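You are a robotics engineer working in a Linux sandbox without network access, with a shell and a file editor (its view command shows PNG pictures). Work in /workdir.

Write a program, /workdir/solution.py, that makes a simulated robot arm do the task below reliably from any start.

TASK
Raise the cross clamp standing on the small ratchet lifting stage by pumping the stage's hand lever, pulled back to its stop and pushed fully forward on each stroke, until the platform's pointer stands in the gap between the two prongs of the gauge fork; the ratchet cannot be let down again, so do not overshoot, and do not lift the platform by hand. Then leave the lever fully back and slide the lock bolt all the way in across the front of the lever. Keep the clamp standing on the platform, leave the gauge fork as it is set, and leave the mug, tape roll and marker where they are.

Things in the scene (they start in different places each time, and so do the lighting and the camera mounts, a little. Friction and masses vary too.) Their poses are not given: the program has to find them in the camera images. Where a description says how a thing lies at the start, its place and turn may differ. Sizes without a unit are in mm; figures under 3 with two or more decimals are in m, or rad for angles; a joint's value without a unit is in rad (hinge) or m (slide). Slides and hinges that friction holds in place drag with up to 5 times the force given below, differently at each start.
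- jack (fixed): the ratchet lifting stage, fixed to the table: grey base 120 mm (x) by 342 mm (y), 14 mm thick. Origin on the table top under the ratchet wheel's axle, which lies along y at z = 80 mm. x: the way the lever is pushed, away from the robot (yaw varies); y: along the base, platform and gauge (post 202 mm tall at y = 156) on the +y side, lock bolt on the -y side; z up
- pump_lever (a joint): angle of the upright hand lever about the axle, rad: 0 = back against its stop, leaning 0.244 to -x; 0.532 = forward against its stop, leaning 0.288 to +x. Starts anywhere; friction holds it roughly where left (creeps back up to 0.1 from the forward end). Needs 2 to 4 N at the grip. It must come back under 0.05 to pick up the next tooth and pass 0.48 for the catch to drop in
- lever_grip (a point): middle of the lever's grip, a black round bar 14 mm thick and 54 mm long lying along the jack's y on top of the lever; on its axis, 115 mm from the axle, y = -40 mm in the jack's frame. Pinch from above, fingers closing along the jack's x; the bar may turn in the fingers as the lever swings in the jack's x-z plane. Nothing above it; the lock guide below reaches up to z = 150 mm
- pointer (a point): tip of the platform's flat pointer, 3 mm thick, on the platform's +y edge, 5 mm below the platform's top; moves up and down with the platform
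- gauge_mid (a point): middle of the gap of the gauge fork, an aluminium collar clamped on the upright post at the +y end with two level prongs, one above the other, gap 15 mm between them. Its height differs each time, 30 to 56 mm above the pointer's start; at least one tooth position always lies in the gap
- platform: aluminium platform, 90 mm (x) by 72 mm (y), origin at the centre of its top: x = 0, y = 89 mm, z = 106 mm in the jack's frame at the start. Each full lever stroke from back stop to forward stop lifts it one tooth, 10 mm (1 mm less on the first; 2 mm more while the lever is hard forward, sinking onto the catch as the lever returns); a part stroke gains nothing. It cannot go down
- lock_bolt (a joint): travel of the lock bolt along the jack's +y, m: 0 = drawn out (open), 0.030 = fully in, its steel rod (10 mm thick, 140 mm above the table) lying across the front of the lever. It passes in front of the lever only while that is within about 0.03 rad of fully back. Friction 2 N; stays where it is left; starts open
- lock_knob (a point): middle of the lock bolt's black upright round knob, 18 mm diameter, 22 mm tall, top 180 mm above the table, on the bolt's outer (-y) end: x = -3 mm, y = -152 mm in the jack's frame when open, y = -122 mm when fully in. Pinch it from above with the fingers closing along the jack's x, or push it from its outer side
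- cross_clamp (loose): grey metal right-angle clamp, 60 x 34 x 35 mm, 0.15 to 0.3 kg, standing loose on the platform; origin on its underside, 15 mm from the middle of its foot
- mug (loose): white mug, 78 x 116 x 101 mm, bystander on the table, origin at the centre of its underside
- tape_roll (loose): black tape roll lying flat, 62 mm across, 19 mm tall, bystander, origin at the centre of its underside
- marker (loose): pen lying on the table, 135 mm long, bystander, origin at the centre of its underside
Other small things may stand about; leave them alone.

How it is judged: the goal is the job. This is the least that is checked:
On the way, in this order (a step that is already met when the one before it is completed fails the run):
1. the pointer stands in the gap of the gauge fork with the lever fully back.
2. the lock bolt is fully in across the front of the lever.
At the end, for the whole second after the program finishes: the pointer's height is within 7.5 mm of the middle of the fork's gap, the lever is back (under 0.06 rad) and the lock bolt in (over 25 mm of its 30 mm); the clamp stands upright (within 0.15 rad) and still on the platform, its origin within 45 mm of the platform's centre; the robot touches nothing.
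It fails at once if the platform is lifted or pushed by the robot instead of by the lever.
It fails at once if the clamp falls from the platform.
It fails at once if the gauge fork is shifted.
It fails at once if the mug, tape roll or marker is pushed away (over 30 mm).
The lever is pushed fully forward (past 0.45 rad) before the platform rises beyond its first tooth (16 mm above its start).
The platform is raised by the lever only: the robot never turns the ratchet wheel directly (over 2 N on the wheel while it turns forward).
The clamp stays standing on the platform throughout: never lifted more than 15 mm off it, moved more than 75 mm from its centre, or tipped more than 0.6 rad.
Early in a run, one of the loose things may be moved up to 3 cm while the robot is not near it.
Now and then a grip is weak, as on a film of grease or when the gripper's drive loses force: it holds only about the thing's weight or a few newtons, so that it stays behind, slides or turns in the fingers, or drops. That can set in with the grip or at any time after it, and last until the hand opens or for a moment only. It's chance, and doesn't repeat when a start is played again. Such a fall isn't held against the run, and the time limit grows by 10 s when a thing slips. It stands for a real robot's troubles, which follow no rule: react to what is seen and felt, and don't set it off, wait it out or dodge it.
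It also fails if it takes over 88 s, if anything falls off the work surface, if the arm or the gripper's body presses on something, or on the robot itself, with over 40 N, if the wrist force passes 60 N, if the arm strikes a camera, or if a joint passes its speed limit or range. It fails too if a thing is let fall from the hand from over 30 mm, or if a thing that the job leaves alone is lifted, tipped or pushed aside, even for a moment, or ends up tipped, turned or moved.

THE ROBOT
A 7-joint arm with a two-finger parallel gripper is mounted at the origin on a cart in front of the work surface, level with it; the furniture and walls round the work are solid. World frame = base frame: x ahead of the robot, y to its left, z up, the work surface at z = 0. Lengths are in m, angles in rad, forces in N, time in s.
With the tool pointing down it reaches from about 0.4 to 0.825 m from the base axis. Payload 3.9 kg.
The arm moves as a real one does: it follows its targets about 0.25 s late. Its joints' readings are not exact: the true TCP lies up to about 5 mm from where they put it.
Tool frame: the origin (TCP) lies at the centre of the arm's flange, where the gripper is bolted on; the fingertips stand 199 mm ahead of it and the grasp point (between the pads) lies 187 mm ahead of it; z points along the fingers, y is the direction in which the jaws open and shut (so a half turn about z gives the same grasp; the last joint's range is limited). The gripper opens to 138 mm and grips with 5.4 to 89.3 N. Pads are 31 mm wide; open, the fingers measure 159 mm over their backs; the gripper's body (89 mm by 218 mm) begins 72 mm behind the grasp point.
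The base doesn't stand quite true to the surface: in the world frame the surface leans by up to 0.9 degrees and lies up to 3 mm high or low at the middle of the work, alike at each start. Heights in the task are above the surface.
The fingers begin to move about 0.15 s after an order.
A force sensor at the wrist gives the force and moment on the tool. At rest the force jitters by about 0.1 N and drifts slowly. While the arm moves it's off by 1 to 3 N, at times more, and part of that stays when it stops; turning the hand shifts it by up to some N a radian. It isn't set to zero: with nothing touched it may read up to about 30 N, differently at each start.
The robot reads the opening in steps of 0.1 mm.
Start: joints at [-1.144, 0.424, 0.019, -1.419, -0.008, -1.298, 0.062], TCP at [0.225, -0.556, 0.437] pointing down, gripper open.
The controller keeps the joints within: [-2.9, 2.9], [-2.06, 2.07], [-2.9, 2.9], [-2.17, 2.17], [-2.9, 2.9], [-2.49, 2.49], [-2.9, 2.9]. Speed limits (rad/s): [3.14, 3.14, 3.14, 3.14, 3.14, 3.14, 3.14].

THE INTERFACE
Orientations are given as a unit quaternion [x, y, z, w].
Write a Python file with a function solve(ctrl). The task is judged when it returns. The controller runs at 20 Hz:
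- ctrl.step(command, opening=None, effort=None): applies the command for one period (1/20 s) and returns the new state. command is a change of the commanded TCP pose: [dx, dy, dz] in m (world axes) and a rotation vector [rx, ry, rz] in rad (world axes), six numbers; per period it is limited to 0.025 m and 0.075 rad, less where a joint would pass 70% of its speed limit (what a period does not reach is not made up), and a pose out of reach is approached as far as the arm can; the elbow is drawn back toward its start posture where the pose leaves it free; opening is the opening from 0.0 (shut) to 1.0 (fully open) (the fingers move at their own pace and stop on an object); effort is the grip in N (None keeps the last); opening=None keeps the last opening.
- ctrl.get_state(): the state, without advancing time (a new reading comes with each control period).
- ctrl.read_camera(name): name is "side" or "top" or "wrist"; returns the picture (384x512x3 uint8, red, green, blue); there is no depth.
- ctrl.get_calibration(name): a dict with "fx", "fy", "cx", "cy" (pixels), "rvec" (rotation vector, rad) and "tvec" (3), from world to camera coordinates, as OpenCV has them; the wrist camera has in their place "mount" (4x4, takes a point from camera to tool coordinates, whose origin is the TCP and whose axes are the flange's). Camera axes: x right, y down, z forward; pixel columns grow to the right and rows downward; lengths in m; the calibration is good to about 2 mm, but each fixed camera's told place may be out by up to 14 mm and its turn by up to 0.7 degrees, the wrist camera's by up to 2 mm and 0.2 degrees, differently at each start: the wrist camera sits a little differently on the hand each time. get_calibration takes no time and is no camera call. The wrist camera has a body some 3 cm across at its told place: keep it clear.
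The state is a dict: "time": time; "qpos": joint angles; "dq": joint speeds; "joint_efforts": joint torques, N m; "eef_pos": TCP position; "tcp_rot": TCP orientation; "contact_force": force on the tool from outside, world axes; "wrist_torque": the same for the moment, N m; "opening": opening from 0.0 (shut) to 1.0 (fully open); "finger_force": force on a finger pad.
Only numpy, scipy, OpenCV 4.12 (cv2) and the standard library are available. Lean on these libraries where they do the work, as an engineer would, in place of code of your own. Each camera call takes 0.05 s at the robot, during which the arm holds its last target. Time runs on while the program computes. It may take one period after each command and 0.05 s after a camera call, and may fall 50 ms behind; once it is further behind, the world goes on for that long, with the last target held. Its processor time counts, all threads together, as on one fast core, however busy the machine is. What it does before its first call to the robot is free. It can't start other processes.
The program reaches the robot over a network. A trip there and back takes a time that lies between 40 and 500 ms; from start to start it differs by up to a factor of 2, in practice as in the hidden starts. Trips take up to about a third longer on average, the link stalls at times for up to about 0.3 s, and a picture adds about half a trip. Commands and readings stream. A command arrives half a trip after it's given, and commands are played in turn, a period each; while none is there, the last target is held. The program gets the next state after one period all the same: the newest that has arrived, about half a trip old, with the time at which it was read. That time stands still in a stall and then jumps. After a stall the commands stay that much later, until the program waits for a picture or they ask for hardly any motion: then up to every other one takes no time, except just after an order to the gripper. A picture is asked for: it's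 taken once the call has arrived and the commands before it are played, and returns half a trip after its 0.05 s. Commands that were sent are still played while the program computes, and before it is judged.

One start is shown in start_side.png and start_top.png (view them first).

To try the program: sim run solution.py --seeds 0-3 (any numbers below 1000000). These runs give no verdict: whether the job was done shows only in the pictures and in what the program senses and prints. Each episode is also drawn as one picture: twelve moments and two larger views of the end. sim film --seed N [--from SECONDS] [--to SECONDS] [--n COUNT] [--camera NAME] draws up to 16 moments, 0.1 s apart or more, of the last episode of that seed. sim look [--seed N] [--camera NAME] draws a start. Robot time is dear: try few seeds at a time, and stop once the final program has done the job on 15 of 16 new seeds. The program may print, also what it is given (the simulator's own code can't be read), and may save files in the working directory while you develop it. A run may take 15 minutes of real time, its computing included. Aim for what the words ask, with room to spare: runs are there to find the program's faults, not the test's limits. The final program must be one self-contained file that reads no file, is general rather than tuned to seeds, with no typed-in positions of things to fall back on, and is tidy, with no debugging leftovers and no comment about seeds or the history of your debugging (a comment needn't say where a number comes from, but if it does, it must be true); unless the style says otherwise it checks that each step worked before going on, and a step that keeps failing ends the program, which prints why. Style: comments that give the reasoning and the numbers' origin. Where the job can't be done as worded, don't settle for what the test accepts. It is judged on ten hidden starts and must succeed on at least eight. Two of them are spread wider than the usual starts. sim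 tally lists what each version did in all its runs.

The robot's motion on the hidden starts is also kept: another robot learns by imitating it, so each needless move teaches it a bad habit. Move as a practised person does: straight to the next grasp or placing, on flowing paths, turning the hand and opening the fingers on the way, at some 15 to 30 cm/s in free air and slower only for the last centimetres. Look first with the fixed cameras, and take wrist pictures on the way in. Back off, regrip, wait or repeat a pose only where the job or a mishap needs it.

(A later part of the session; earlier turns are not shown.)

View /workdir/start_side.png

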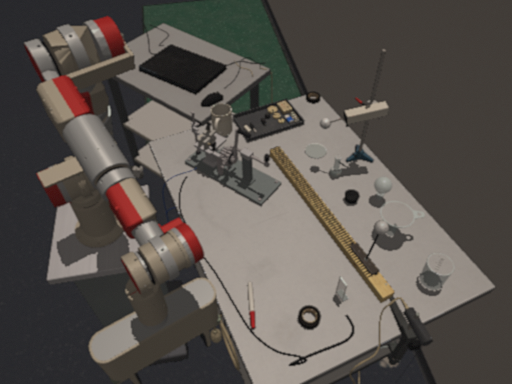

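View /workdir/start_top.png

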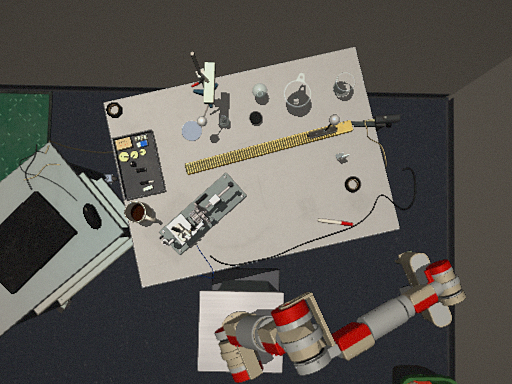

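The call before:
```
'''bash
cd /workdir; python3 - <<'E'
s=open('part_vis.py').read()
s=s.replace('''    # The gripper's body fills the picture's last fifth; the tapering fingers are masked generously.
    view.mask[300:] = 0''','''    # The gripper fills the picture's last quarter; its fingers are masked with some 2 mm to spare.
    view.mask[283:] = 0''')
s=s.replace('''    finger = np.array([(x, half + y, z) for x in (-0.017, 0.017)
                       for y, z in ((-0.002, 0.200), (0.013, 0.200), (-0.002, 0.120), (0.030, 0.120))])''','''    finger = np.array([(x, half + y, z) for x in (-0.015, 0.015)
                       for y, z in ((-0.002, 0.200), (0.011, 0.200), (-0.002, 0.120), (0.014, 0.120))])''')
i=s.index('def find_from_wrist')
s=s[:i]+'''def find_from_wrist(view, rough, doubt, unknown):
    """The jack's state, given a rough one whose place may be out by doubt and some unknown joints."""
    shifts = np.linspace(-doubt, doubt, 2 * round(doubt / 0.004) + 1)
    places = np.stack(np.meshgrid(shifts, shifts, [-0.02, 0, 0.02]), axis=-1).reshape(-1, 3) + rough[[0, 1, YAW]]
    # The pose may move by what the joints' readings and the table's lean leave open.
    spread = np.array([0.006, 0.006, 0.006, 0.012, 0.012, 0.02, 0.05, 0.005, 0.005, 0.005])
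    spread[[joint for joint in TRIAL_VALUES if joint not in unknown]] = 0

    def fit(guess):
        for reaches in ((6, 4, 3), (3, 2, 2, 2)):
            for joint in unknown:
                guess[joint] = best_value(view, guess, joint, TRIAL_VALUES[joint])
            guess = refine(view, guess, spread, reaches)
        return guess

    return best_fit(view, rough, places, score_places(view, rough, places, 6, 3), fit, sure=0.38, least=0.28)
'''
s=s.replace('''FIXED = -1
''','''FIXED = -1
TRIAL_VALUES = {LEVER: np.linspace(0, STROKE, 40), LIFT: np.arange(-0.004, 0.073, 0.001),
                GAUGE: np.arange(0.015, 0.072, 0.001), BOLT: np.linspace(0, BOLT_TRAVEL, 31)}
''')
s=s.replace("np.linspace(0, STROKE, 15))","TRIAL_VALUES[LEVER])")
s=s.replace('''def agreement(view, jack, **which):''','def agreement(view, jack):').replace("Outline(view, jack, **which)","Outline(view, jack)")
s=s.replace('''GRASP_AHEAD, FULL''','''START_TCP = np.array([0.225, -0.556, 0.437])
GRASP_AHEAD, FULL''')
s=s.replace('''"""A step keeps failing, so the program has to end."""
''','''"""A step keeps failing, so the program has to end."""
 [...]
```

```text
seed 2: ran (37.88 s, 0.72 s of it while the program computed)
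  peaks (forces smoothed over 0.04 s; joint_speed as a share of its limit): {'wrist_N': 34.0, 'joint_speed': 0.53}
  printed:
      t=3.5 True [510.1, -160.7, -4.5, 5.2, 8.0, 293.3, 179.2, 0.0, 44.7, 0.0]
    The gap is 44.7 mm above the pointer: 5 strokes.
      t=6.4 True [515.0, -156.8, -4.0, 2.6, -0.1, 302.4, 187.3, -5.5, 44.7, 0.0]
    Looking at the pointer again, because it stuck 62 mm short of its stop.
      t=12.8 True [509.1, -157.7, -5.2, 6.0, 8.5, 289.9, 530.3, 10.9, 44.7, 0.0]
      t=15.4 True [516.8, -155.6, -3.1, 9.7, -2.9, 299.7, 534.3, 9.5, 44.7, 0.0]
    Looking at the pointer again, because it stuck 62 mm short of its stop.
      t=29.1 True [510.4, -156.2, -4.9, 6.3, 7.5, 297.7, 530.4, 51.4, 44.7, 0.0]
      t=31.9 True [517.0, -154.2, -4.1, 16.1, -0.3, 300.8, 534.9, 50.6, 44.7, 0.0]
      t=33.6 True [515.6, -156.4, -3.7, 27.4, -2.4, 304.3, 0.0, 33.7, 44.7, 0.0]
    Looking at the pointer again, because the platform doesn't look as high as it should.
      t=36.4 True [509.2, -158.5, -4.0, 6.0, 6.9, 288.9, -9.9, 49.2, 44.7, 0.0]
    Stopped: the pointer can't be brought into the gap.
    /workdir/d/run_2188978.pkl
seed 2 drawn, picture: /workdir/pics/film_4_2.png
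1 run
60 3.84 [   32.3    79.8   253.8] [   34.6    86.0   254.1] [    0.7    -0.1     0.3] 52.0 0.0 
62 3.92 [   28.9    70.0   253.8] [   34.5    86.0   254.1] [    0.8    -0.1     0.3] 52.0 0.0 
64 4.01 [   24.1    56.5   253.8] [   33.9    85.7   254.2] [    0.6     0.3     0.2] 52.0 0.0 
66 4.13 [   18.8    41.5   253.8] [   36.4    82.3   251.8] [    1.4    -1.2    -0.6] 52.0 0.0 
68 4.24 [   13.4    26.5   253.6] [   35.1    77.7   250.7] [    1.2     0.6    -0.3] 52.0 0.0 
70 4.33 [    8.1    11.5   253.1] [   32.2    69.0   251.0] [    2.0    -0.1    -0.4] 52.0 0.0 
72 4.42 [    2.8    -3.5   252.1] [   28.8    59.1   250.9] [   -0.2     1.0    -0.7] 52.0 0.0 
74 4.53 [   -2.5   -18.4   250.0] [   23.5    44.3   251.1] [   -0.9     0.8     0.7] 52.0 0.0 
76 4.62 [   -7.5   -32.6   245.0] [   19.1    31.8   251.3] [    0.3    -0.5     1.7] 52.0 0.0 
78 4.71 [  -11.0   -42.5   233.5] [   13.9    16.6   251.6] [    0.4    -1.3     1.6] 52.0 0.0 
80 4.73 [  -12.1   -45.6   218.5] [   12.4    12.7   251.5] [    1.4    -1.1     1.9] 52.0 0.0 
82 4.94 [  -12.3   -46.1   205.9] [    0.7   -18.6   247.6] [    0.6    -0.5    -0.2] 52.0 0.0 
84 5.03 [  -12.3   -46.2   197.9] [   -5.7   -31.9   244.1] [   -0.6     0.3    -1.4] 52.0 0.0 
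86 5.13 [  -12.3   -46.2   194.6] [  -14.8   -46.0   240.2] [   -2.8    -2.3     0.6] 52.0 0.0 
88 5.22 [  -12.3   -46.2   194.1] [  -15.8   -50.6   232.3] [    0.9    -0.0    -0.1] 52.0 0.0 
90 5.33 [  -12.3   -46.2   194.1] [  -15.9   -52.3   220.4] [    0.3     0.3    -1.4] 52.0 0.0 
92 5.43 [  -12.3   -46.2   194.1] [  -17.0   -54.5   211.7] [   -0.0     0.6    -0.1] 52.0 0.0 
94 5.53 [  -12.3   -46.2   194.1] [  -18.9   -57.3   206.4] [   -2.3    -0.6    -0.2] 52.0 0.0 
96 5.60 [  -12.3   -46.2   194.1] [  -18.2   -56.1   203.3] [   -0.2     1.0     0.1] 52.0 0.0 
98 5.73 [  -12.3   -46.2   194.1] [  -15.5   -53.8   200.0] [    0.3    -0.9     0.6] 52.0 0.0 
100 5.82 [  -12.3   -46.2   194.1] [  -15.1   -52.5   198.1] [   -0.1    -0.3    -0.2] 52.0 0.0 
102 5.93 [  -12.3   -46.2   194.1] [  -14.3   -50.4   196.3] [   -0.8    -0.6    -0.3] 52.0 0.0 
104 6.51 [  -12.3   -46.2   194.1] [  -12.1   -42.4   192.6] [   -0.3    -0.3     0.0] 26.7 0.0 
106 6.58 [  -12.3   -46.2   194.1] [   -8.7   -42.3   192.6] [    0.5    -3.3    -1.9] 13.7 23.4 
108 6.70 [  -13.1   -42.3   192.2] [   -8.8   -42.4   192.6] [    4.0    -0.6    -4.3] 13.7 24.0 
110 6.78 [  -17.8   -42.3   191.5] [   -8.8   -42.4   192.6] [    5.1     0.1    -7.1] 13.7 24.0 
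112 6.91 [  -26.5   -42.3   189.8] [   -8.8   -42.4   192.6] [    6.0     0.5    -7.9] 13.7 24.0 
114 7.00 [  -35.0   -42.3   187.7] [   -8.9   -42.4   192.7] [    6.7    -1.5    -8.7] 13.7 24.0 
116 7.07 [  -39.6   -42.3   186.6] [   -8.9   -42.4   192.6] [    6.3    -0.6    -7.5] 13.7 24.0 
118 7.20 [  -40.4   -42.3   186.4] [  -10.6   -42.5   192.3] [    7.1     2.0     4.0] 13.7 24.0 
120 7.31 [  -40.4   -42.3   186.4] [  -14.9   -42.6   192.0] [    8.9     1.9     7.2] 13.7 24.0 
122 7.37 [  -40.4   -42.3   186.4] [  -18.9   -42.6   191.6] [    7.6     3.4     8.9] 13.7 24.0 
124 7.51 [  -40.4   -42.3   186.4] [  -25.6   -42.6   190.4] [    7.5     2.9     7.8] 13.7 24.0 
126 7.60 [  -40.4   -42.3   186.4] [  -27.5   -42.6   189.8] [    7.3     2.6     8.3] 13.7 24.0 
128 7.66 [  -40.4   -42.3   186.4] [  -28.2   -42.6   189.6] [    7.4     2.6     7.9] 13.7 24.0 
130 7.81 [  -40.4   -42.3   186.4] [  -28.6   -42.6   189.5] [    8.1     2.4     7.5] 13.7 24.0 
132 7.91 [  -40.4   -42.3   186.4] [  -28.6   -42.6   189.6] [    8.8     1.7     6.8] 13.7 24.0 
134 8.00 [  -41.9   -42.3   186.0] [  -28.6   -42.6   189.6] [    9.7     1.0     6.3] 13.7 24.0 
136 8.05 [  -44.8   -42.3   185.3] [  -28.6   -42.6   189.6] [   10.1     0.8     5.9] 13.7 24.0 
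138 8.18 [  -47.7   -42.3   184.6] [  -28.6   -42.5   189.6] [   11.0    -0.3     4.9] 13.7 24.0 
140 8.30 [  -50.6   -42.3   183.8] [  -28.6   -42.5   189.6] [   11.8    -0.3     4.2] 13.7 24.0 
142 8.39 [  -52.8   -42.3   183.5] [  -28.6   -42.6   189.6] [   12.5     0.6     4.4] 13.7 24.0 
144 8.47 [  -49.2   -42.3   184.4] [  -28.7   -42.6   189.5] [   13.8     1.4     7.7] 13.7 24.0 
146 8.61 [  -38.9   -42.3   187.0] [  -28.8   -42.6   189.5] [   17.3     1.4     9.3] 13.7 24.0 
148 8.69 [  -25.1   -42.3   190.3] [  -28.9   -42.6   189.5] [   19.7     1.0     9.3] 13.7 24.0 
150 8.80 [  -11.0   -42.3   192.5] [  -28.9   -42.6   189.5] [   20.6     0.1     8.9] 13.7 24.0 
152 8.88 [    3.2   -42.3   192.9] [  -28.8   -42.5   189.6] [   18.6    -2.4     3.8] 13.7 24.0 
154 8.95 [   17.5   -42.3   191.5] [  -28.8   -42.4   189.6] [   11.9    -2.9     0.1] 13.7 24.0 
156 9.09 [   31.4   -42.3   188.3] [  -28.4   -42.5   189.8] [   -1.9    -0.8    -1.9] 13.7 24.0 
158 9.18 [   44.0   -42.3   184.6] [  -27.6   -42.7   189.9] [   -6.9     6.9     1.9] 13.7 24.1 
160 9.31 [   50.8   -42.3   182.6] [  -16.1   -42.9   192.0] [  -13.1    11.4    13.5] 13.8 24.0 
162 9.38 [   51.9   -42.3   182.2] [   -5.4   -42.9   192.2] [  -12.2    10.8    16.1] 13.8 24.1 
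164 9.47 [   51.9   -42.3   182.2] [   11.4   -42.8   190.7] [   -7.4     5.7    10.8] 13.7 24.0 
166 9.61 [   51.9   -42.3   182.2] [   27.8   -42.8   186.7] [   -8.1     3.9     8.0] 13.7 24.0 
168 9.62 [   51.9   -42.3   182.2] [   28.5   -42.8   186.5] [   -8.5     4.4     7.7] 13.7 24.0 
170 9.80 [   52.5   -42.3   182.1] [   32.2   -42.9   185.0] [  -18.5    10.1    19.8] 13.7 24.1 
172 9.90 [   48.8   -42.3   183.1] [   32.2   -43.0   185.0] [  -20.2    13.2    22.5] 13.7 24.1 
174 10.00 [   45.7   -42.4   183.5] [   32.2   -43.1   184.9] [  -20.5    15.1    23.7] 13.8 24.1 
176 10.10 [   35.4   -42.9   184.6] [   32.3   -43.1   184.9] [  -21.3    14.6    23.4] 13.8 24.1 
178 10.21 [   32.2   -43.0   185.0] [   32.3   -43.1   184.9] [  -21.3    14.3    23.3] 13.8 24.1 
180 10.29 [   32.2   -43.0   185.0] [   32.3   -43.1   184.9] [  -20.3    13.9    22.4] 13.8 24.1 
182 10.40 [   32.2   -43.0   185.0] [   39.1   -45.9   183.1] [   -3.4     1.5    -2.7] 28.7 0.6 
184 10.49 [   32.2   -43.0   185.3] [   46.5   -46.1   183.7] [    1.3    -1.5     1.4] 47.5 0.0 
186 10.58 [   32.2   -43.0   187.7] [   40.8   -38.6   182.7] [    0.1     3.8    -0.4] 51.4 0.0 
188 10.69 [   32.2   -43.0   193.5] [   37.1   -42.0   183.7] [    1.1     0.5     0.3] 51.9 0.0 
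190 10.80 [   32.2   -42.9   203.5] [   33.4   -44.4   184.4] [   -0.4    -0.3     0.4] 52.0 0.0 
192 10.91 [   32.2   -42.1   216.9] [   31.1   -46.4   185.1] [   -0.2    -0.5     0.1] 52.0 0.0 
194 10.98 [   32.0   -38.9   232.0] [   30.0   -47.7   185.9] [   -0.4    -1.5     0.0] 52.0 0.0 
196 11.05 [   31.4   -29.2   244.1] [   29.8   -46.7   186.7] [   -0.3    -0.6     0.7] 52.0 0.0 
198 11.20 [   30.5   -14.4   249.4] [   26.7   -41.6   192.9] [   -0.2     0.4     0.1] 52.0 0.0 
200 11.28 [   29.5     1.2   251.3] [   26.6   -42.0   201.2] [   -1.5     0.7    -0.1] 52.0 0.0 
202 11.39 [   28.6    17.0   251.8] [   28.8   -41.0   215.8] [   -0.4    -1.8    -0.6] 52.0 0.0 
204 11.51 [   27.6    32.8   251.8] [   28.4   -34.3   232.6] [    0.1    -0.1     0.6] 52.0 0.0 
206 11.57 [   26.6    48.5   251.4] [   28.4   -27.8   239.6] [    1.0    -1.0     0.3] 52.0 0.0 
208 11.65 [   25.7    63.2   250.9] [   28.0   -18.2   244.6] [    0.2    -0.8    -0.2] 52.0 0.0 
210 11.76 [   24.9    75.0   250.5] [   27.4    -2.8   248.8] [    1.5     0.8     1.0] 52.0 0.0 
212 11.91 [   24.4    82.9   250.2] [   27.1    21.2   251.0] [    0.8    -0.3     0.8] 52.0 0.0 
214 12.01 [   24.2    86.9   250.0] [   27.3    38.0   251.5] [   -0.1    -0.2     0.7] 52.0 0.0 
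216 12.05 [   24.1    88.0   250.0] [   27.6    45.1   251.7] [    0.7     0.8     0.6] 52.0 0.0 
218 12.20 [   24.1    88.0   250.0] [   26.0    64.9   251.4] [    1.1    -1.3     0.2] 52.0 0.0 
220 12.27 [   24.1    88.0   250.0] [   25.7    72.5   251.1] [    1.3    -1.1    -0.0] 52.0 0.0 
222 12.40 [   24.1    88.0   250.0] [   25.0    82.9   250.9] [    0.8     0.9     0.3] 52.0 0.0 PIC
224 12.98 [   24.1    87.5   250.0] [   24.3    88.5   250.1] [    0.5    -0.5    -0.2] 52.0 0.0 
226 13.11 [   24.2    84.3   250.0] [   24.3    88.1   250.1] [    0.7    -0.3    -0.1] 52.0 0.0 
228 13.21 [   24.4    76.7   250.0] [   24.3    87.9   250.1] [    0.5    -0.3    -0.2] 52.0 0.0 
230 13.29 [   24.7    64.6   250.0] [   24.4    87.7   250.0] [    0.7     0.1     0.0] 52.0 0.0 
232 13.41 [   25.1    49.8   250.0] [   24.8    86.4   249.6] [   -0.6     0.3    -0.1] 52.0 0.0 
234 13.51 [   25.5    34.5   249.9] [   27.2    82.2   248.1] [    0.9     1.0    -0.1] 52.0 0.0 
236 13.61 [   25.9    19.2   249.5] [   27.6    74.6   248.0] [   -0.1    -0.7     0.1] 52.0 0.0 
238 13.71 [   26.3     3.9   248.7] [   27.9    63.7   247.9] [   -0.3    -0.0    -0.6] 52.0 0.0 
240 13.80 [   26.7   -11.2   247.0] [   28.0    51.5   248.0] [    0.1    -0.4     0.2] 52.0 0.0 
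242 13.91 [   27.1   -26.0   243.1] [   28.3    35.8   247.9] [    0.5     0.5     0.5] 52.0 0.0 
244 13.99 [   27.3   -37.7   233.7] [   28.6    23.4   247.7] [   -0.6    -0.1     0.1] 52.0 0.0 
246 14.12 [   27.5   -42.4   219.3] [   28.6     3.4   247.0] [    1.8     0.2     0.3] 52.0 0.0 
248 14.19 [   27.5   -43.5   205.6] [   28.6    -8.6   245.8] [   -0.6    -0.2     1.7] 52.0 0.0 
250 14.31 [   27.5   -43.6   195.6] [   28.8   -24.9   240.2] [    1.9     0.4    -0.5] 52.0 0.0 
252 14.40 [   27.5   -43.6   190.3] [   28.3   -35.2   231.9] [    0.5    -1.5    -0.6] 52.0 0.0 
254 14.51 [   27.5   -43.6   188.7] [   26.4   -44.3   219.2] [   -0.2    -0.7    -0.5] 52.0 0.0 
256 14.60 [   27.5   -43.6   188.7] [   23.6   -50.5   208.7] [   -1.1    -0.9     0.5] 52.0 0.0 
258 14.69 [   27.5   -43.6   188.7] [   23.5   -51.7   200.2] [   -0.0    -1.0     0.2] 52.0 0.0 
260 14.76 [   27.5   -43.6   188.7] [   24.7   -51.0   196.1] [    0.1     0.6    -0.0] 52.0 0.0 
262 14.87 [   27.5   -43.6   188.7] [   24.8   -51.5   192.3] [    0.2    -0.2    -0.2] 52.0 0.0 
264 15.00 [   27.5   -43.6   188.7] [   25.4   -49.8   189.7] [   -0.5     0.3     0.0] 52.0 0.0 
266 15.12 [   27.5   -43.6   188.7] [   26.6   -47.1   188.3] [   -0.7     0.1     0.2] 52.0 0.0 PIC
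268 15.60 [   27.5   -43.6   188.7] [   31.0   -40.7   189.2] [    2.7     1.5    -5.8] 13.7 25.8 
270 15.68 [   26.3   -40.7   190.4] [   31.0   -40.8   189.1] [    2.7     1.0     1.3] 13.7 24.0 
272 15.75 [   19.4   -40.7   191.7] [   31.0   -40.7   189.1] [    2.3     1.0     1.4] 13.7 24.0 
274 15.88 [    6.5   -40.6   193.0] [   30.9   -40.8   189.1] [    4.4     2.5    -0.2] 13.7 24.0 
276 15.99 [   -7.6   -40.6   192.7] [   30.2   -40.8   189.4] [    6.0     1.7    -2.3] 13.7 24.0 
278 16.10 [  -21.6   -40.6   190.7] [   27.3   -40.7   190.3] [    7.6     0.9    -3.0] 13.7 24.0 
280 16.18 [  -35.2   -40.5   187.4] [   22.9   -40.7   191.6] [    8.1    -0.5    -2.6] 13.7 24.0 
282 16.30 [  -45.4   -40.5   184.8] [   11.7   -40.7   193.9] [   10.4     0.3     2.7] 13.7 24.0 
284 16.38 [  -48.9   -40.4   183.9] [    3.4   -40.8   195.0] [    9.9     0.2     6.6] 13.7 24.0 
286 16.49 [  -49.0   -40.4   183.9] [  -11.3   -40.8   194.7] [    8.8     0.2     8.7] 13.7 24.0 
288 16.58 [  -49.0   -40.4   183.9] [  -23.3   -40.8   192.5] [    7.2     1.2     7.0] 13.7 24.0 
290 16.69 [  -49.0   -40.4   183.9] [  -28.8   -40.8   191.3] [   14.6     0.4     7.0] 13.7 24.0 
292 16.79 [  -49.5   -40.4   184.3] [  -28.9   -40.8   191.3] [   20.7    -1.0     7.9] 13.7 24.0 
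294 16.79 [  -45.8   -40.5   185.2] [  -28.9   -40.8   191.3] [   20.7    -1.0     7.9] 13.7 24.0 
296 16.98 [  -35.2   -40.5   187.9] [  -29.0   -40.9   191.3] [   23.6     0.1     6.1] 13.7 24.0 
298 17.08 [  -20.9   -40.6   191.2] [  -29.0   -40.9   191.3] [   24.3     1.0     6.0] 13.7 24.0 
300 17.19 [   -6.2   -40.6   192.9] [  -29.0   -40.9   191.3] [   24.6     0.8     5.3] 13.7 24.0 
302 17.28 [    8.6   -40.7   192.7] [  -29.0   -40.8   191.3] [   24.0    -0.5     4.8] 13.7 24.0 
304 17.41 [   23.2   -40.7   190.6] [  -28.9   -40.7   191.4] [   15.6    -3.3    -0.7] 13.7 24.0 
306 17.49 [   37.4   -40.7   186.8] [  -28.6   -40.7   191.5] [    6.9    -4.1    -4.6] 13.7 24.0 
308 17.61 [   47.9   -40.7   183.7] [  -28.4   -40.7   191.7] [   -2.6    -0.7    -4.7] 13.7 24.1 
310 17.68 [   51.6   -40.7   182.6] [  -25.1   -41.0   192.2] [  -10.2    10.3     7.2] 13.8 24.2 
312 17.77 [   51.7   -40.7   182.6] [  -13.6   -41.1   193.6] [  -14.2    10.6    15.9] 13.8 24.1 
314 17.90 [   51.7   -40.7   182.6] [    8.4   -41.0   192.6] [  -10.2     5.5    15.0] 13.8 24.1 
316 17.98 [   51.7   -40.7   182.6] [   21.5   -40.9   190.0] [   -7.5     4.1    10.5] 13.8 24.0 
318 18.11 [   51.7   -40.7   182.6] [   32.0   -40.9   186.8] [   -7.4     4.1     8.5] 13.8 24.0 
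320 18.19 [   51.2   -40.7   182.7] [   32.1   -41.1   186.6] [  -11.4     9.4    16.3] 13.8 24.1 
322 18.31 [   44.1   -40.7   184.8] [   32.2   -41.2   186.5] [  -14.9    11.6    19.5] 13.8 24.1 
324 18.39 [   31.0   -40.7   188.6] [   32.2   -41.2   186.5] [  -15.9    12.2    20.0] 13.8 24.1 
326 18.49 [   16.5   -40.7   191.8] [   32.2   -41.2   186.5] [  -16.6    12.6    20.4] 13.8 24.1 
328 18.61 [    1.7   -40.6   193.0] [   32.2   -41.2   186.5] [  -16.8    12.4    20.4] 13.8 24.1 
330 18.68 [  -13.1   -40.6   192.4] [   32.3   -41.2   186.5] [  -16.6    12.2    20.2] 13.8 24.1 
332 18.79 [  -27.7   -40.5   189.8] [   32.1   -40.8   186.8] [   -6.1     2.4     4.5] 13.7 24.0 
334 18.88 [  -40.9   -40.5   186.5] [   31.8   -40.8   187.0] [    2.7     0.4    -4.8] 13.7 24.0 
336 18.97 [  -48.1   -40.5   184.6] [   25.1   -40.9   188.9] [    7.0    -0.2    -6.4] 13.7 24.0 
338 18.97 [  -49.3   -40.4   184.3] [   25.1   -40.9   188.9] [    7.0    -0.2    -6.4] 13.7 24.0 
340 19.21 [  -49.3   -40.4   184.3] [   -4.6   -40.9   193.4] [    8.8     0.2     4.6] 13.7 24.0 
< truncated lines 161-162 >
...13.7 24.0 
346 19.48 [  -49.8   -40.4   184.2] [  -28.7   -41.0   191.2] [   13.7     0.7     6.4] 13.7 24.0 
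348 19.59 [  -46.1   -40.5   185.2] [  -28.8   -41.0   191.2] [   18.6    -0.2     7.1] 13.7 24.0 
350 19.69 [  -35.4   -40.5   187.9] [  -28.9   -41.0   191.2] [   20.3    -0.9     7.4] 13.7 24.0 
352 19.81 [  -21.1   -40.6   191.2] [  -28.9   -41.0   191.2] [   21.5    -0.8     7.3] 13.7 24.0 
354 19.88 [   -6.4   -40.6   192.9] [  -28.9   -41.0   191.2] [   21.6    -0.5     7.3] 13.7 24.0 
356 19.99 [    8.5   -40.7   192.7] [  -28.9   -41.0   191.2] [   22.0    -0.4     7.0] 13.7 24.0 
358 20.10 [   23.1   -40.7   190.6] [  -28.9   -40.9   191.3] [   18.8    -1.7     1.5] 13.7 24.0 
360 20.19 [   37.3   -40.7   186.8] [  -28.7   -40.8   191.4] [   10.0    -3.2    -2.6] 13.7 24.0 
362 20.30 [   47.9   -40.7   183.7] [  -28.4   -40.9   191.5] [   -2.2    -1.0    -3.5] 13.7 24.0 
364 20.38 [   51.6   -40.7   182.6] [  -26.7   -41.1   191.8] [   -6.8     7.1     1.9] 13.8 24.1 
366 20.51 [   51.7   -40.7   182.6] [  -14.3   -41.2   193.5] [  -14.8    11.3    15.3] 13.8 24.1 
368 20.61 [   51.7   -40.7   182.6] [    2.7   -41.1   193.2] [   -9.8     9.1    14.0] 13.8 24.1 
370 20.69 [   51.7   -40.7   182.6] [   17.0   -41.0   191.0] [   -7.7     4.5     8.3] 13.7 24.0 
372 20.81 [   51.7   -40.7   182.6] [   29.8   -41.0   187.5] [   -8.5     3.9     7.2] 13.8 24.0 
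374 20.90 [   51.2   -40.7   182.7] [   32.2   -41.2   186.6] [  -13.6     8.3    13.7] 13.8 24.1 
376 20.97 [   44.1   -40.7   184.8] [   32.2   -41.3   186.5] [  -15.4    10.4    17.9] 13.8 24.1 
378 21.10 [   31.0   -40.7   188.6] [   32.3   -41.3   186.4] [  -17.3    12.8    19.5] 13.8 24.1 
380 21.20 [   16.5   -40.7   191.8] [   32.3   -41.3   186.4] [  -17.8    12.8    19.2] 13.8 24.1 
382 21.27 [    1.7   -40.6   193.0] [   32.3   -41.3   186.4] [  -17.6    13.1    19.3] 13.8 24.1 
384 21.40 [  -13.1   -40.6   192.4] [   32.2   -41.0   186.7] [   -7.8     2.6     3.8] 13.7 24.0 
386 21.48 [  -27.7   -40.5   189.8] [   31.9   -41.0   187.0] [    2.2     1.5    -3.7] 13.7 24.0 
388 21.57 [  -40.9   -40.5   186.5] [   26.4   -41.0   188.6] [    5.6    -1.8    -6.3] 13.7 24.0 
390 21.70 [  -48.1   -40.5   184.6] [   11.6   -41.0   192.0] [    7.8    -1.9    -2.4] 13.7 24.0 
392 21.81 [  -49.3   -40.4   184.3] [   -2.2   -41.1   193.4] [    9.1    -1.3     2.0] 13.7 24.0 
394 21.89 [  -49.3   -40.4   184.3] [  -13.1   -41.1   193.2] [    8.8    -0.6     7.4] 13.7 24.0 
396 21.99 [  -49.3   -40.4   184.3] [  -24.8   -41.1   191.9] [    7.5     0.6     6.9] 13.7 24.0 
398 22.08 [  -49.8   -40.4   184.2] [  -28.7   -41.1   191.2] [   12.8     0.3     8.2] 13.7 24.0 
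400 22.20 [  -46.1   -40.5   185.2] [  -28.8   -41.1   191.2] [   17.3    -0.2     7.8] 13.7 24.0 
402 22.30 [  -35.4   -40.5   187.9] [  -28.8   -41.1   191.2] [   19.3    -0.6     7.9] 13.7 24.0 
404 22.40 [  -21.1   -40.6   191.2] [  -28.8   -41.1   191.2] [   19.9    -1.1     7.8] 13.7 24.0 
406 22.48 [   -6.4   -40.6   192.9] [  -28.8   -41.1   191.2] [   19.9    -1.1     7.6] 13.7 24.0 
408 22.60 [    8.5   -40.7   192.7] [  -28.8   -41.0   191.3] [   14.8    -2.0    -0.4] 13.7 24.0 
410 22.69 [   23.1   -40.7   190.6] [  -28.6   -41.0   191.4] [    5.8    -2.1    -3.7] 13.7 24.0 
412 22.81 [   37.3   -40.7   186.8] [  -28.2   -41.0   191.6] [   -5.5     0.7    -3.9] 13.8 24.1 
414 22.87 [   47.9   -40.7   183.7] [  -25.0   -41.2   192.2] [   -8.3     8.6     4.4] 13.8 24.2 
416 23.00 [   51.6   -40.7   182.6] [  -11.5   -41.4   193.8] [  -15.0    10.6    15.4] 13.8 24.1 
418 23.09 [   51.7   -40.7   182.6] [    4.4   -41.3   193.2] [  -10.6     7.5    12.6] 13.8 24.1 
420 23.20 [   51.7   -40.7   182.6] [   21.3   -41.2   190.2] [   -8.3     3.4     8.1] 13.7 24.0 
422 23.28 [   51.7   -40.7   182.6] [   29.9   -41.2   187.6] [   -8.7     4.0     7.5] 13.8 24.0 
424 23.38 [   51.2   -40.7   182.7] [   32.2   -41.5   186.6] [  -13.3    10.4    15.1] 13.8 24.1 
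426 23.51 [   44.1   -40.7   184.8] [   32.3   -41.5   186.6] [  -18.7    10.4    19.1] 13.8 24.1 
428 23.59 [   31.0   -40.7   188.6] [   32.3   -41.5   186.5] [  -19.0    12.6    20.6] 13.8 24.1 
430 23.71 [   16.5   -40.7   191.8] [   32.4   -41.5   186.5] [  -19.5    12.5    20.6] 13.8 24.1 
432 23.79 [    1.7   -40.6   193.0] [   32.4   -41.5   186.6] [  -18.7    12.2    17.5] 13.8 24.1 
434 23.89 [  -13.1   -40.6   192.4] [   32.2   -41.2   186.9] [   -7.7     2.6     3.9] 13.8 24.0 
436 24.01 [  -27.7   -40.5   189.8] [   30.8   -41.1   187.4] [    2.7    -2.3    -8.7] 13.7 24.0 
438 24.10 [  -40.9   -40.5   186.5] [   22.7   -41.1   189.7] [    6.5    -2.3    -8.0] 13.7 24.0 
440 24.20 [  -48.1   -40.5   184.6] [   11.6   -41.1   192.0] [    8.5    -3.0    -3.3] 13.7 24.0 
442 24.27 [  -49.3   -40.4   184.3] [    3.5   -41.2   193.0] [    8.7    -1.6    -1.0] 13.7 24.0 
444 24.39 [  -49.3   -40.4   184.3] [  -12.0   -41.3   193.3] [    8.4     0.2     5.8] 13.7 24.0 
446 24.48 [  -49.3   -40.4   184.3] [  -22.7   -41.3   192.2] [    7.3     1.0     7.9] 13.7 24.0 
448 24.60 [  -49.8   -40.4   184.2] [  -28.7   -41.3   191.3] [   12.2     0.1     8.3] 13.7 24.0 
450 24.70 [  -46.1   -40.5   185.2] [  -28.7   -41.3   191.3] [   15.9    -1.1     7.5] 13.7 24.0 
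452 24.80 [  -35.4   -40.5   187.9] [  -28.8   -41.3   191.2] [   17.4    -1.4     7.9] 13.7 24.0 
454 24.90 [  -21.1   -40.6   191.2] [  -28.8   -41.3   191.2] [   17.9    -1.9     8.0] 13.7 24.0 
456 25.00 [   -6.4   -40.6   192.9] [  -28.8   -41.3   191.3] [   17.9    -1.8     8.1] 13.7 24.0 
458 25.06 [    8.5   -40.7   192.7] [  -28.7   -41.3   191.3] [   16.5    -1.7     4.1] 13.7 24.0 
460 25.21 [   23.1   -40.7   190.6] [  -28.5   -41.2   191.5] [    2.8    -2.1    -3.7] 13.7 24.0 
462 25.27 [   37.3   -40.7   186.8] [  -28.3   -41.1   191.6] [   -2.6    -1.5    -5.4] 13.7 24.0 
464 25.40 [   47.9   -40.7   183.7] [  -23.9   -41.4   192.5] [   -8.4     6.6     4.8] 13.8 24.2 
466 25.47 [   51.6   -40.7   182.6] [  -19.5   -41.4   193.3] [  -13.2     7.5     9.4] 13.8 24.1 
468 25.60 [   51.7   -40.7   182.6] [   -5.2   -41.7   194.0] [  -12.9    10.8    16.3] 14.0 24.2 
470 25.68 [   51.7   -40.7   182.6] [   10.1   -41.5   192.7] [   -9.4     4.6    11.1] 13.8 24.1 
472 25.77 [   51.7   -40.7   182.6] [   23.0   -41.5   189.9] [   -8.7     3.4     8.6] 13.7 24.0 
474 25.88 [   51.7   -40.7   182.6] [   32.2   -41.5   186.9] [  -11.3     5.6    14.0] 13.8 24.1 
476 25.98 [   51.3   -40.7   182.7] [   32.3   -41.7   186.8] [  -16.7    10.8    19.3] 13.8 24.1 
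478 26.06 [   44.5   -40.7   184.7] [   32.3   -41.7   186.7] [  -19.0    11.2    19.4] 13.8 24.1 
480 26.21 [   32.1   -40.7   188.3] [   32.4   -41.8   186.6] [  -19.6    14.3    22.5] 13.8 24.1 
482 26.29 [   32.1   -40.9   188.0] [   32.4   -41.8   186.7] [  -20.7    12.8    21.5] 13.8 24.1 
484 26.37 [   32.3   -41.6   187.0] [   32.4   -41.8   186.7] [  -20.6    13.1    21.4] 13.8 24.1 
486 26.37 [   32.4   -41.8   186.6] [   32.4   -41.8   186.7] [  -20.6    13.1    21.4] 13.8 24.1 
488 26.59 [   32.4   -41.8   186.6] [   37.2   -42.3   187.1] [    2.2     3.2     0.0] 24.9 0.3 
490 26.70 [   32.4   -41.8   187.0] [   37.2   -42.8   187.6] [    0.3     1.2    -0.2] 47.5 0.0 
492 26.79 [   32.4   -41.8   189.3] [   34.0   -40.6   187.2] [   -0.8    -0.0     0.4] 51.4 0.0 
494 26.90 [   32.4   -41.8   195.1] [   34.3   -40.7   187.1] [   -0.2    -0.4     0.4] 51.9 0.0 
496 27.00 [   32.4   -41.7   205.0] [   34.0   -40.5   186.9] [   -0.4     0.0     0.1] 52.0 0.0 
498 27.06 [   32.3   -41.0   218.2] [   33.9   -40.5   186.9] [   -0.2    -0.1     0.3] 52.0 0.0 
500 27.20 [   32.2   -38.0   233.2] [   33.4   -41.0   187.4] [    0.4    -0.4    -0.6] 52.0 0.0 
502 27.27 [   31.6   -28.7   245.4] [   32.1   -42.1   187.9] [    0.1     0.1    -0.6] 52.0 0.0 
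504 27.41 [   30.6   -14.2   251.0] [   26.4   -44.6   191.6] [   -1.6     0.4    -0.6] 52.0 0.0 
506 27.47 [   29.6     1.3   252.9] [   24.5   -46.0   196.2] [   -1.4    -1.3    -1.4] 52.0 0.0 
508 27.59 [   28.6    16.9   253.5] [   27.0   -44.4   210.5] [   -0.4    -1.1    -0.7] 52.0 0.0 
510 27.68 [   27.5    32.5   253.4] [   26.9   -42.0   224.2] [    0.2    -1.1    -0.7] 52.0 0.0 
512 27.78 [   26.5    48.1   253.0] [   26.8   -35.2   237.4] [    0.4    -1.8     1.1] 52.0 0.0 
514 27.89 [   25.5    62.6   252.5] [   26.5   -22.7   245.8] [   -0.1    -0.3     1.3] 52.0 0.0 
516 27.99 [   24.8    74.2   252.0] [   26.0    -8.8   250.0] [    1.1    -0.5     0.1] 52.0 0.0 
518 28.10 [   24.2    82.0   251.7] [   25.6     7.7   252.2] [   -0.2     0.0     1.0] 52.0 0.0 
520 28.21 [   24.0    86.0   251.6] [   25.7    25.6   252.9] [    0.3    -0.8     0.4] 52.0 0.0 
522 28.30 [   23.9    87.1   251.5] [   26.1    40.8   253.3] [   -0.3    -0.3     0.9] 52.0 0.0 
524 28.36 [   23.9    87.1   251.5] [   26.0    49.4   253.1] [    0.9    -0.3     1.4] 52.0 0.0 
526 28.50 [   23.9    87.1   251.5] [   24.5    66.4   252.7] [    1.6     0.5    -0.4] 52.0 0.0 
528 28.58 [   23.9    87.1   251.5] [   24.1    74.1   252.4] [    1.2     0.7    -0.4] 52.0 0.0 
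530 28.71 [   23.9    87.1   251.5] [   23.5    81.1   252.4] [    1.9    -0.3    -0.5] 52.0 0.0 PIC
532 29.32 [   23.9    86.6   251.5] [   24.3    87.4   251.6] [    0.4    -0.3    -0.3] 52.0 0.0 
534 29.42 [   24.1    83.5   251.5] [   24.2    87.2   251.6] [    0.3    -0.3    -0.1] 52.0 0.0 
536 29.50 [   24.4    75.9   251.6] [   24.2    87.1   251.6] [    0.3    -0.2     0.2] 52.0 0.0 
538 29.62 [   24.9    63.9   251.6] [   24.3    86.8   251.4] [    0.4    -0.2     0.0] 52.0 0.0 
540 29.70 [   25.5    49.1   251.5] [   24.5    86.0   251.1] [   -0.0     0.7     0.5] 52.0 0.0 
542 29.81 [   26.1    34.0   251.4] [   27.1    81.8   249.8] [    0.5     0.4    -0.7] 52.0 0.0 
544 29.93 [   26.7    18.8   251.0] [   27.6    73.0   249.6] [   -0.7    -1.4    -1.2] 52.0 0.0 
546 30.02 [   27.4     3.6   250.2] [   27.9    63.3   249.7] [   -0.1    -0.8    -0.4] 52.0 0.0 
548 30.12 [   28.0   -11.5   248.3] [   28.4    49.4   249.6] [    0.3    -0.5    -0.2] 52.0 0.0 
550 30.22 [   28.6   -26.0   244.0] [   28.8    36.4   249.6] [   -0.0     1.6    -0.7] 52.0 0.0 
552 30.32 [   29.1   -37.0   233.9] [   29.4    20.4   249.2] [    0.8    -0.1     0.1] 52.0 0.0 
554 30.43 [   29.2   -41.2   219.4] [   29.7     4.7   248.5] [    0.2     0.1    -0.1] 52.0 0.0 
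556 30.52 [   29.2   -42.1   205.8] [   29.8   -10.0   246.9] [    0.5     0.2     1.3] 52.0 0.0 
558 30.62 [   29.2   -42.2   195.9] [   30.2   -24.8   241.1] [   -0.4    -0.3     1.4] 52.0 0.0 
560 30.63 [   29.2   -42.3   190.6] [   30.2   -25.8   240.4] [   -0.6    -0.6     0.8] 52.0 0.0 
562 30.63 [   29.2   -42.3   189.1] [   30.2   -25.8   240.4] [   -0.6    -0.6     0.8] 52.0 0.0 
564 30.93 [   29.2   -42.3   189.0] [   24.4   -50.0   209.5] [   -1.6    -1.8    -0.3] 52.0 0.0 
566 31.03 [   29.2   -42.3   189.0] [   24.3   -51.7   204.0] [   -0.7    -0.8    -0.5] 52.0 0.0 
568 31.12 [   29.2   -42.3   189.0] [   27.5   -49.2   200.6] [   -0.5    -1.3    -0.5] 52.0 0.0 
570 31.22 [   29.2   -42.3   189.0] [   29.9   -45.8   196.7] [    0.2    -0.8    -0.4] 52.0 0.0 
572 31.33 [   29.2   -42.3   189.0] [   30.2   -45.6   193.2] [   -0.1    -1.4     0.3] 52.0 0.0 
574 32.00 [   29.2   -42.3   189.0] [   31.8   -39.6   189.2] [   -0.6    -0.4    -0.5] 26.7 0.0 
576 32.10 [   29.1   -40.5   189.9] [   31.5   -40.4   189.4] [    0.3    -0.1    -0.3] 13.7 24.0 
578 32.17 [   25.5   -40.5   190.7] [   31.5   -40.4   189.4] [    0.8    -0.2    -0.0] 13.7 24.0 
580 32.30 [   15.0   -40.5   192.3] [   31.4   -40.4   189.4] [    1.8     0.7     0.1] 13.7 24.0 
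582 32.41 [    0.9   -40.5   193.0] [   31.4   -40.4   189.4] [    4.0     0.6    -2.2] 13.7 24.0 
584 32.48 [  -13.4   -40.5   191.9] [   31.1   -40.4   189.5] [    5.6     0.2    -3.2] 13.7 24.0 
586 32.62 [  -27.4   -40.4   189.1] [   26.5   -40.3   190.9] [    7.4    -1.9    -3.4] 13.7 24.0 
588 32.71 [  -40.2   -40.3   185.9] [   19.5   -40.3   192.8] [    8.2    -0.8    -1.5] 13.7 24.0 
590 32.81 [  -47.1   -40.3   184.1] [   11.4   -40.4   194.4] [   10.1    -0.9     1.5] 13.7 24.0 
592 32.89 [  -48.2   -40.3   183.8] [    3.0   -40.4   195.4] [    9.0     0.6     5.6] 13.7 24.0 
594 33.02 [  -48.2   -40.3   183.8] [  -12.1   -40.5   194.9] [    9.0     1.2     9.8] 13.7 24.0 
596 33.11 [  -48.2   -40.3   183.8] [  -24.1   -40.5   192.4] [    6.9     1.2     6.0] 13.7 24.0 
598 33.22 [  -48.2   -40.3   183.8] [  -28.8   -40.4   191.1] [   15.0    -0.5     6.9] 13.7 24.0 PIC
600 33.67 [  -44.6   -40.3   185.2] [  -29.0   -40.5   191.1] [   23.2     0.6     6.5] 13.7 24.0 
602 33.81 [  -32.6   -40.4   189.7] [  -29.0   -40.5   191.1] [   23.5     0.9     6.6] 13.7 24.0 
604 33.91 [  -28.9   -40.5   191.1] [  -29.0   -40.5   191.1] [   23.2     0.6     6.5] 13.7 24.0 
606 34.00 [  -28.9   -40.5   191.1] [  -34.3   -40.5   190.3] [   10.3    -0.5    11.7] 24.9 6.4 
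608 34.11 [  -28.9   -40.5   191.4] [  -45.1   -38.7   188.4] [    0.1     0.7    -0.5] 47.5 0.5 
610 34.21 [  -28.9   -40.5   193.8] [  -43.1   -42.4   190.2] [    0.3     0.2     0.4] 51.5 0.0 
612 34.32 [  -28.9   -40.4   199.7] [  -35.3   -44.0   191.5] [    1.8    -0.3     0.9] 51.9 0.0 
614 34.40 [  -28.9   -40.3   209.8] [  -32.0   -41.2   191.5] [   -0.2     0.3     0.2] 52.0 0.0 
616 34.47 [  -28.6   -39.6   223.3] [  -29.5   -39.4   191.9] [    0.2    -0.2    -0.6] 52.0 0.0 
618 34.62 [  -27.2   -36.4   238.5] [  -27.2   -37.6   196.3] [   -0.3     0.3    -0.9] 52.0 0.0 
620 34.71 [  -23.2   -26.8   250.2] [  -27.0   -37.8   200.9] [   -0.4    -0.5    -0.3] 52.0 0.0 
622 34.76 [  -17.3   -12.9   254.9] [  -26.6   -37.5   203.0] [    0.1     0.3    -0.2] 52.0 0.0 
624 34.87 [  -11.1     1.8   256.2] [  -27.6   -37.7   210.1] [   -0.4    -0.7    -0.1] 52.0 0.0 
626 35.01 [   -4.8    16.5   256.3] [  -29.8   -39.7   227.0] [   -1.9    -1.0    -0.6] 52.0 0.0 
628 35.10 [    1.4    31.1   255.8] [  -27.9   -35.1   238.0] [   -1.2    -1.7     0.1] 52.0 0.0 
630 35.21 [    7.6    45.8   255.0] [  -21.1   -22.3   246.7] [    0.5    -0.6     0.1] 52.0 0.0 
632 35.29 [   13.4    59.4   254.1] [  -16.2   -11.6   250.8] [   -0.2    -0.4     0.5] 52.0 0.0 
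634 35.42 [   18.1    70.4   253.4] [   -8.4     5.9   253.6] [   -0.7     1.7     0.7] 52.0 0.0 
636 35.50 [   21.2    77.7   252.9] [   -2.8    18.4   254.2] [   -0.2     0.3    -0.1] 52.0 0.0 
638 35.60 [   22.7    81.4   252.6] [    4.3    33.8   254.3] [    0.1    -0.0     0.1] 52.0 0.0 
640 35.70 [   23.2    82.5   252.5] [   10.9    47.9   254.0] [   -0.4    -0.1    -0.9] 52.0 0.0 
642 35.81 [   23.2    82.5   252.5] [   16.3    61.0   253.2] [    1.6    -0.7     0.7] 52.0 0.0 
644 35.88 [   23.2    82.5   252.5] [   19.5    68.8   252.6] [    1.6     0.3    -0.2] 52.0 0.0 
646 35.98 [   23.2    82.5   252.5] [   22.4    75.7   252.2] [    0.6     0.5     0.2] 52.0 0.0 PIC
```

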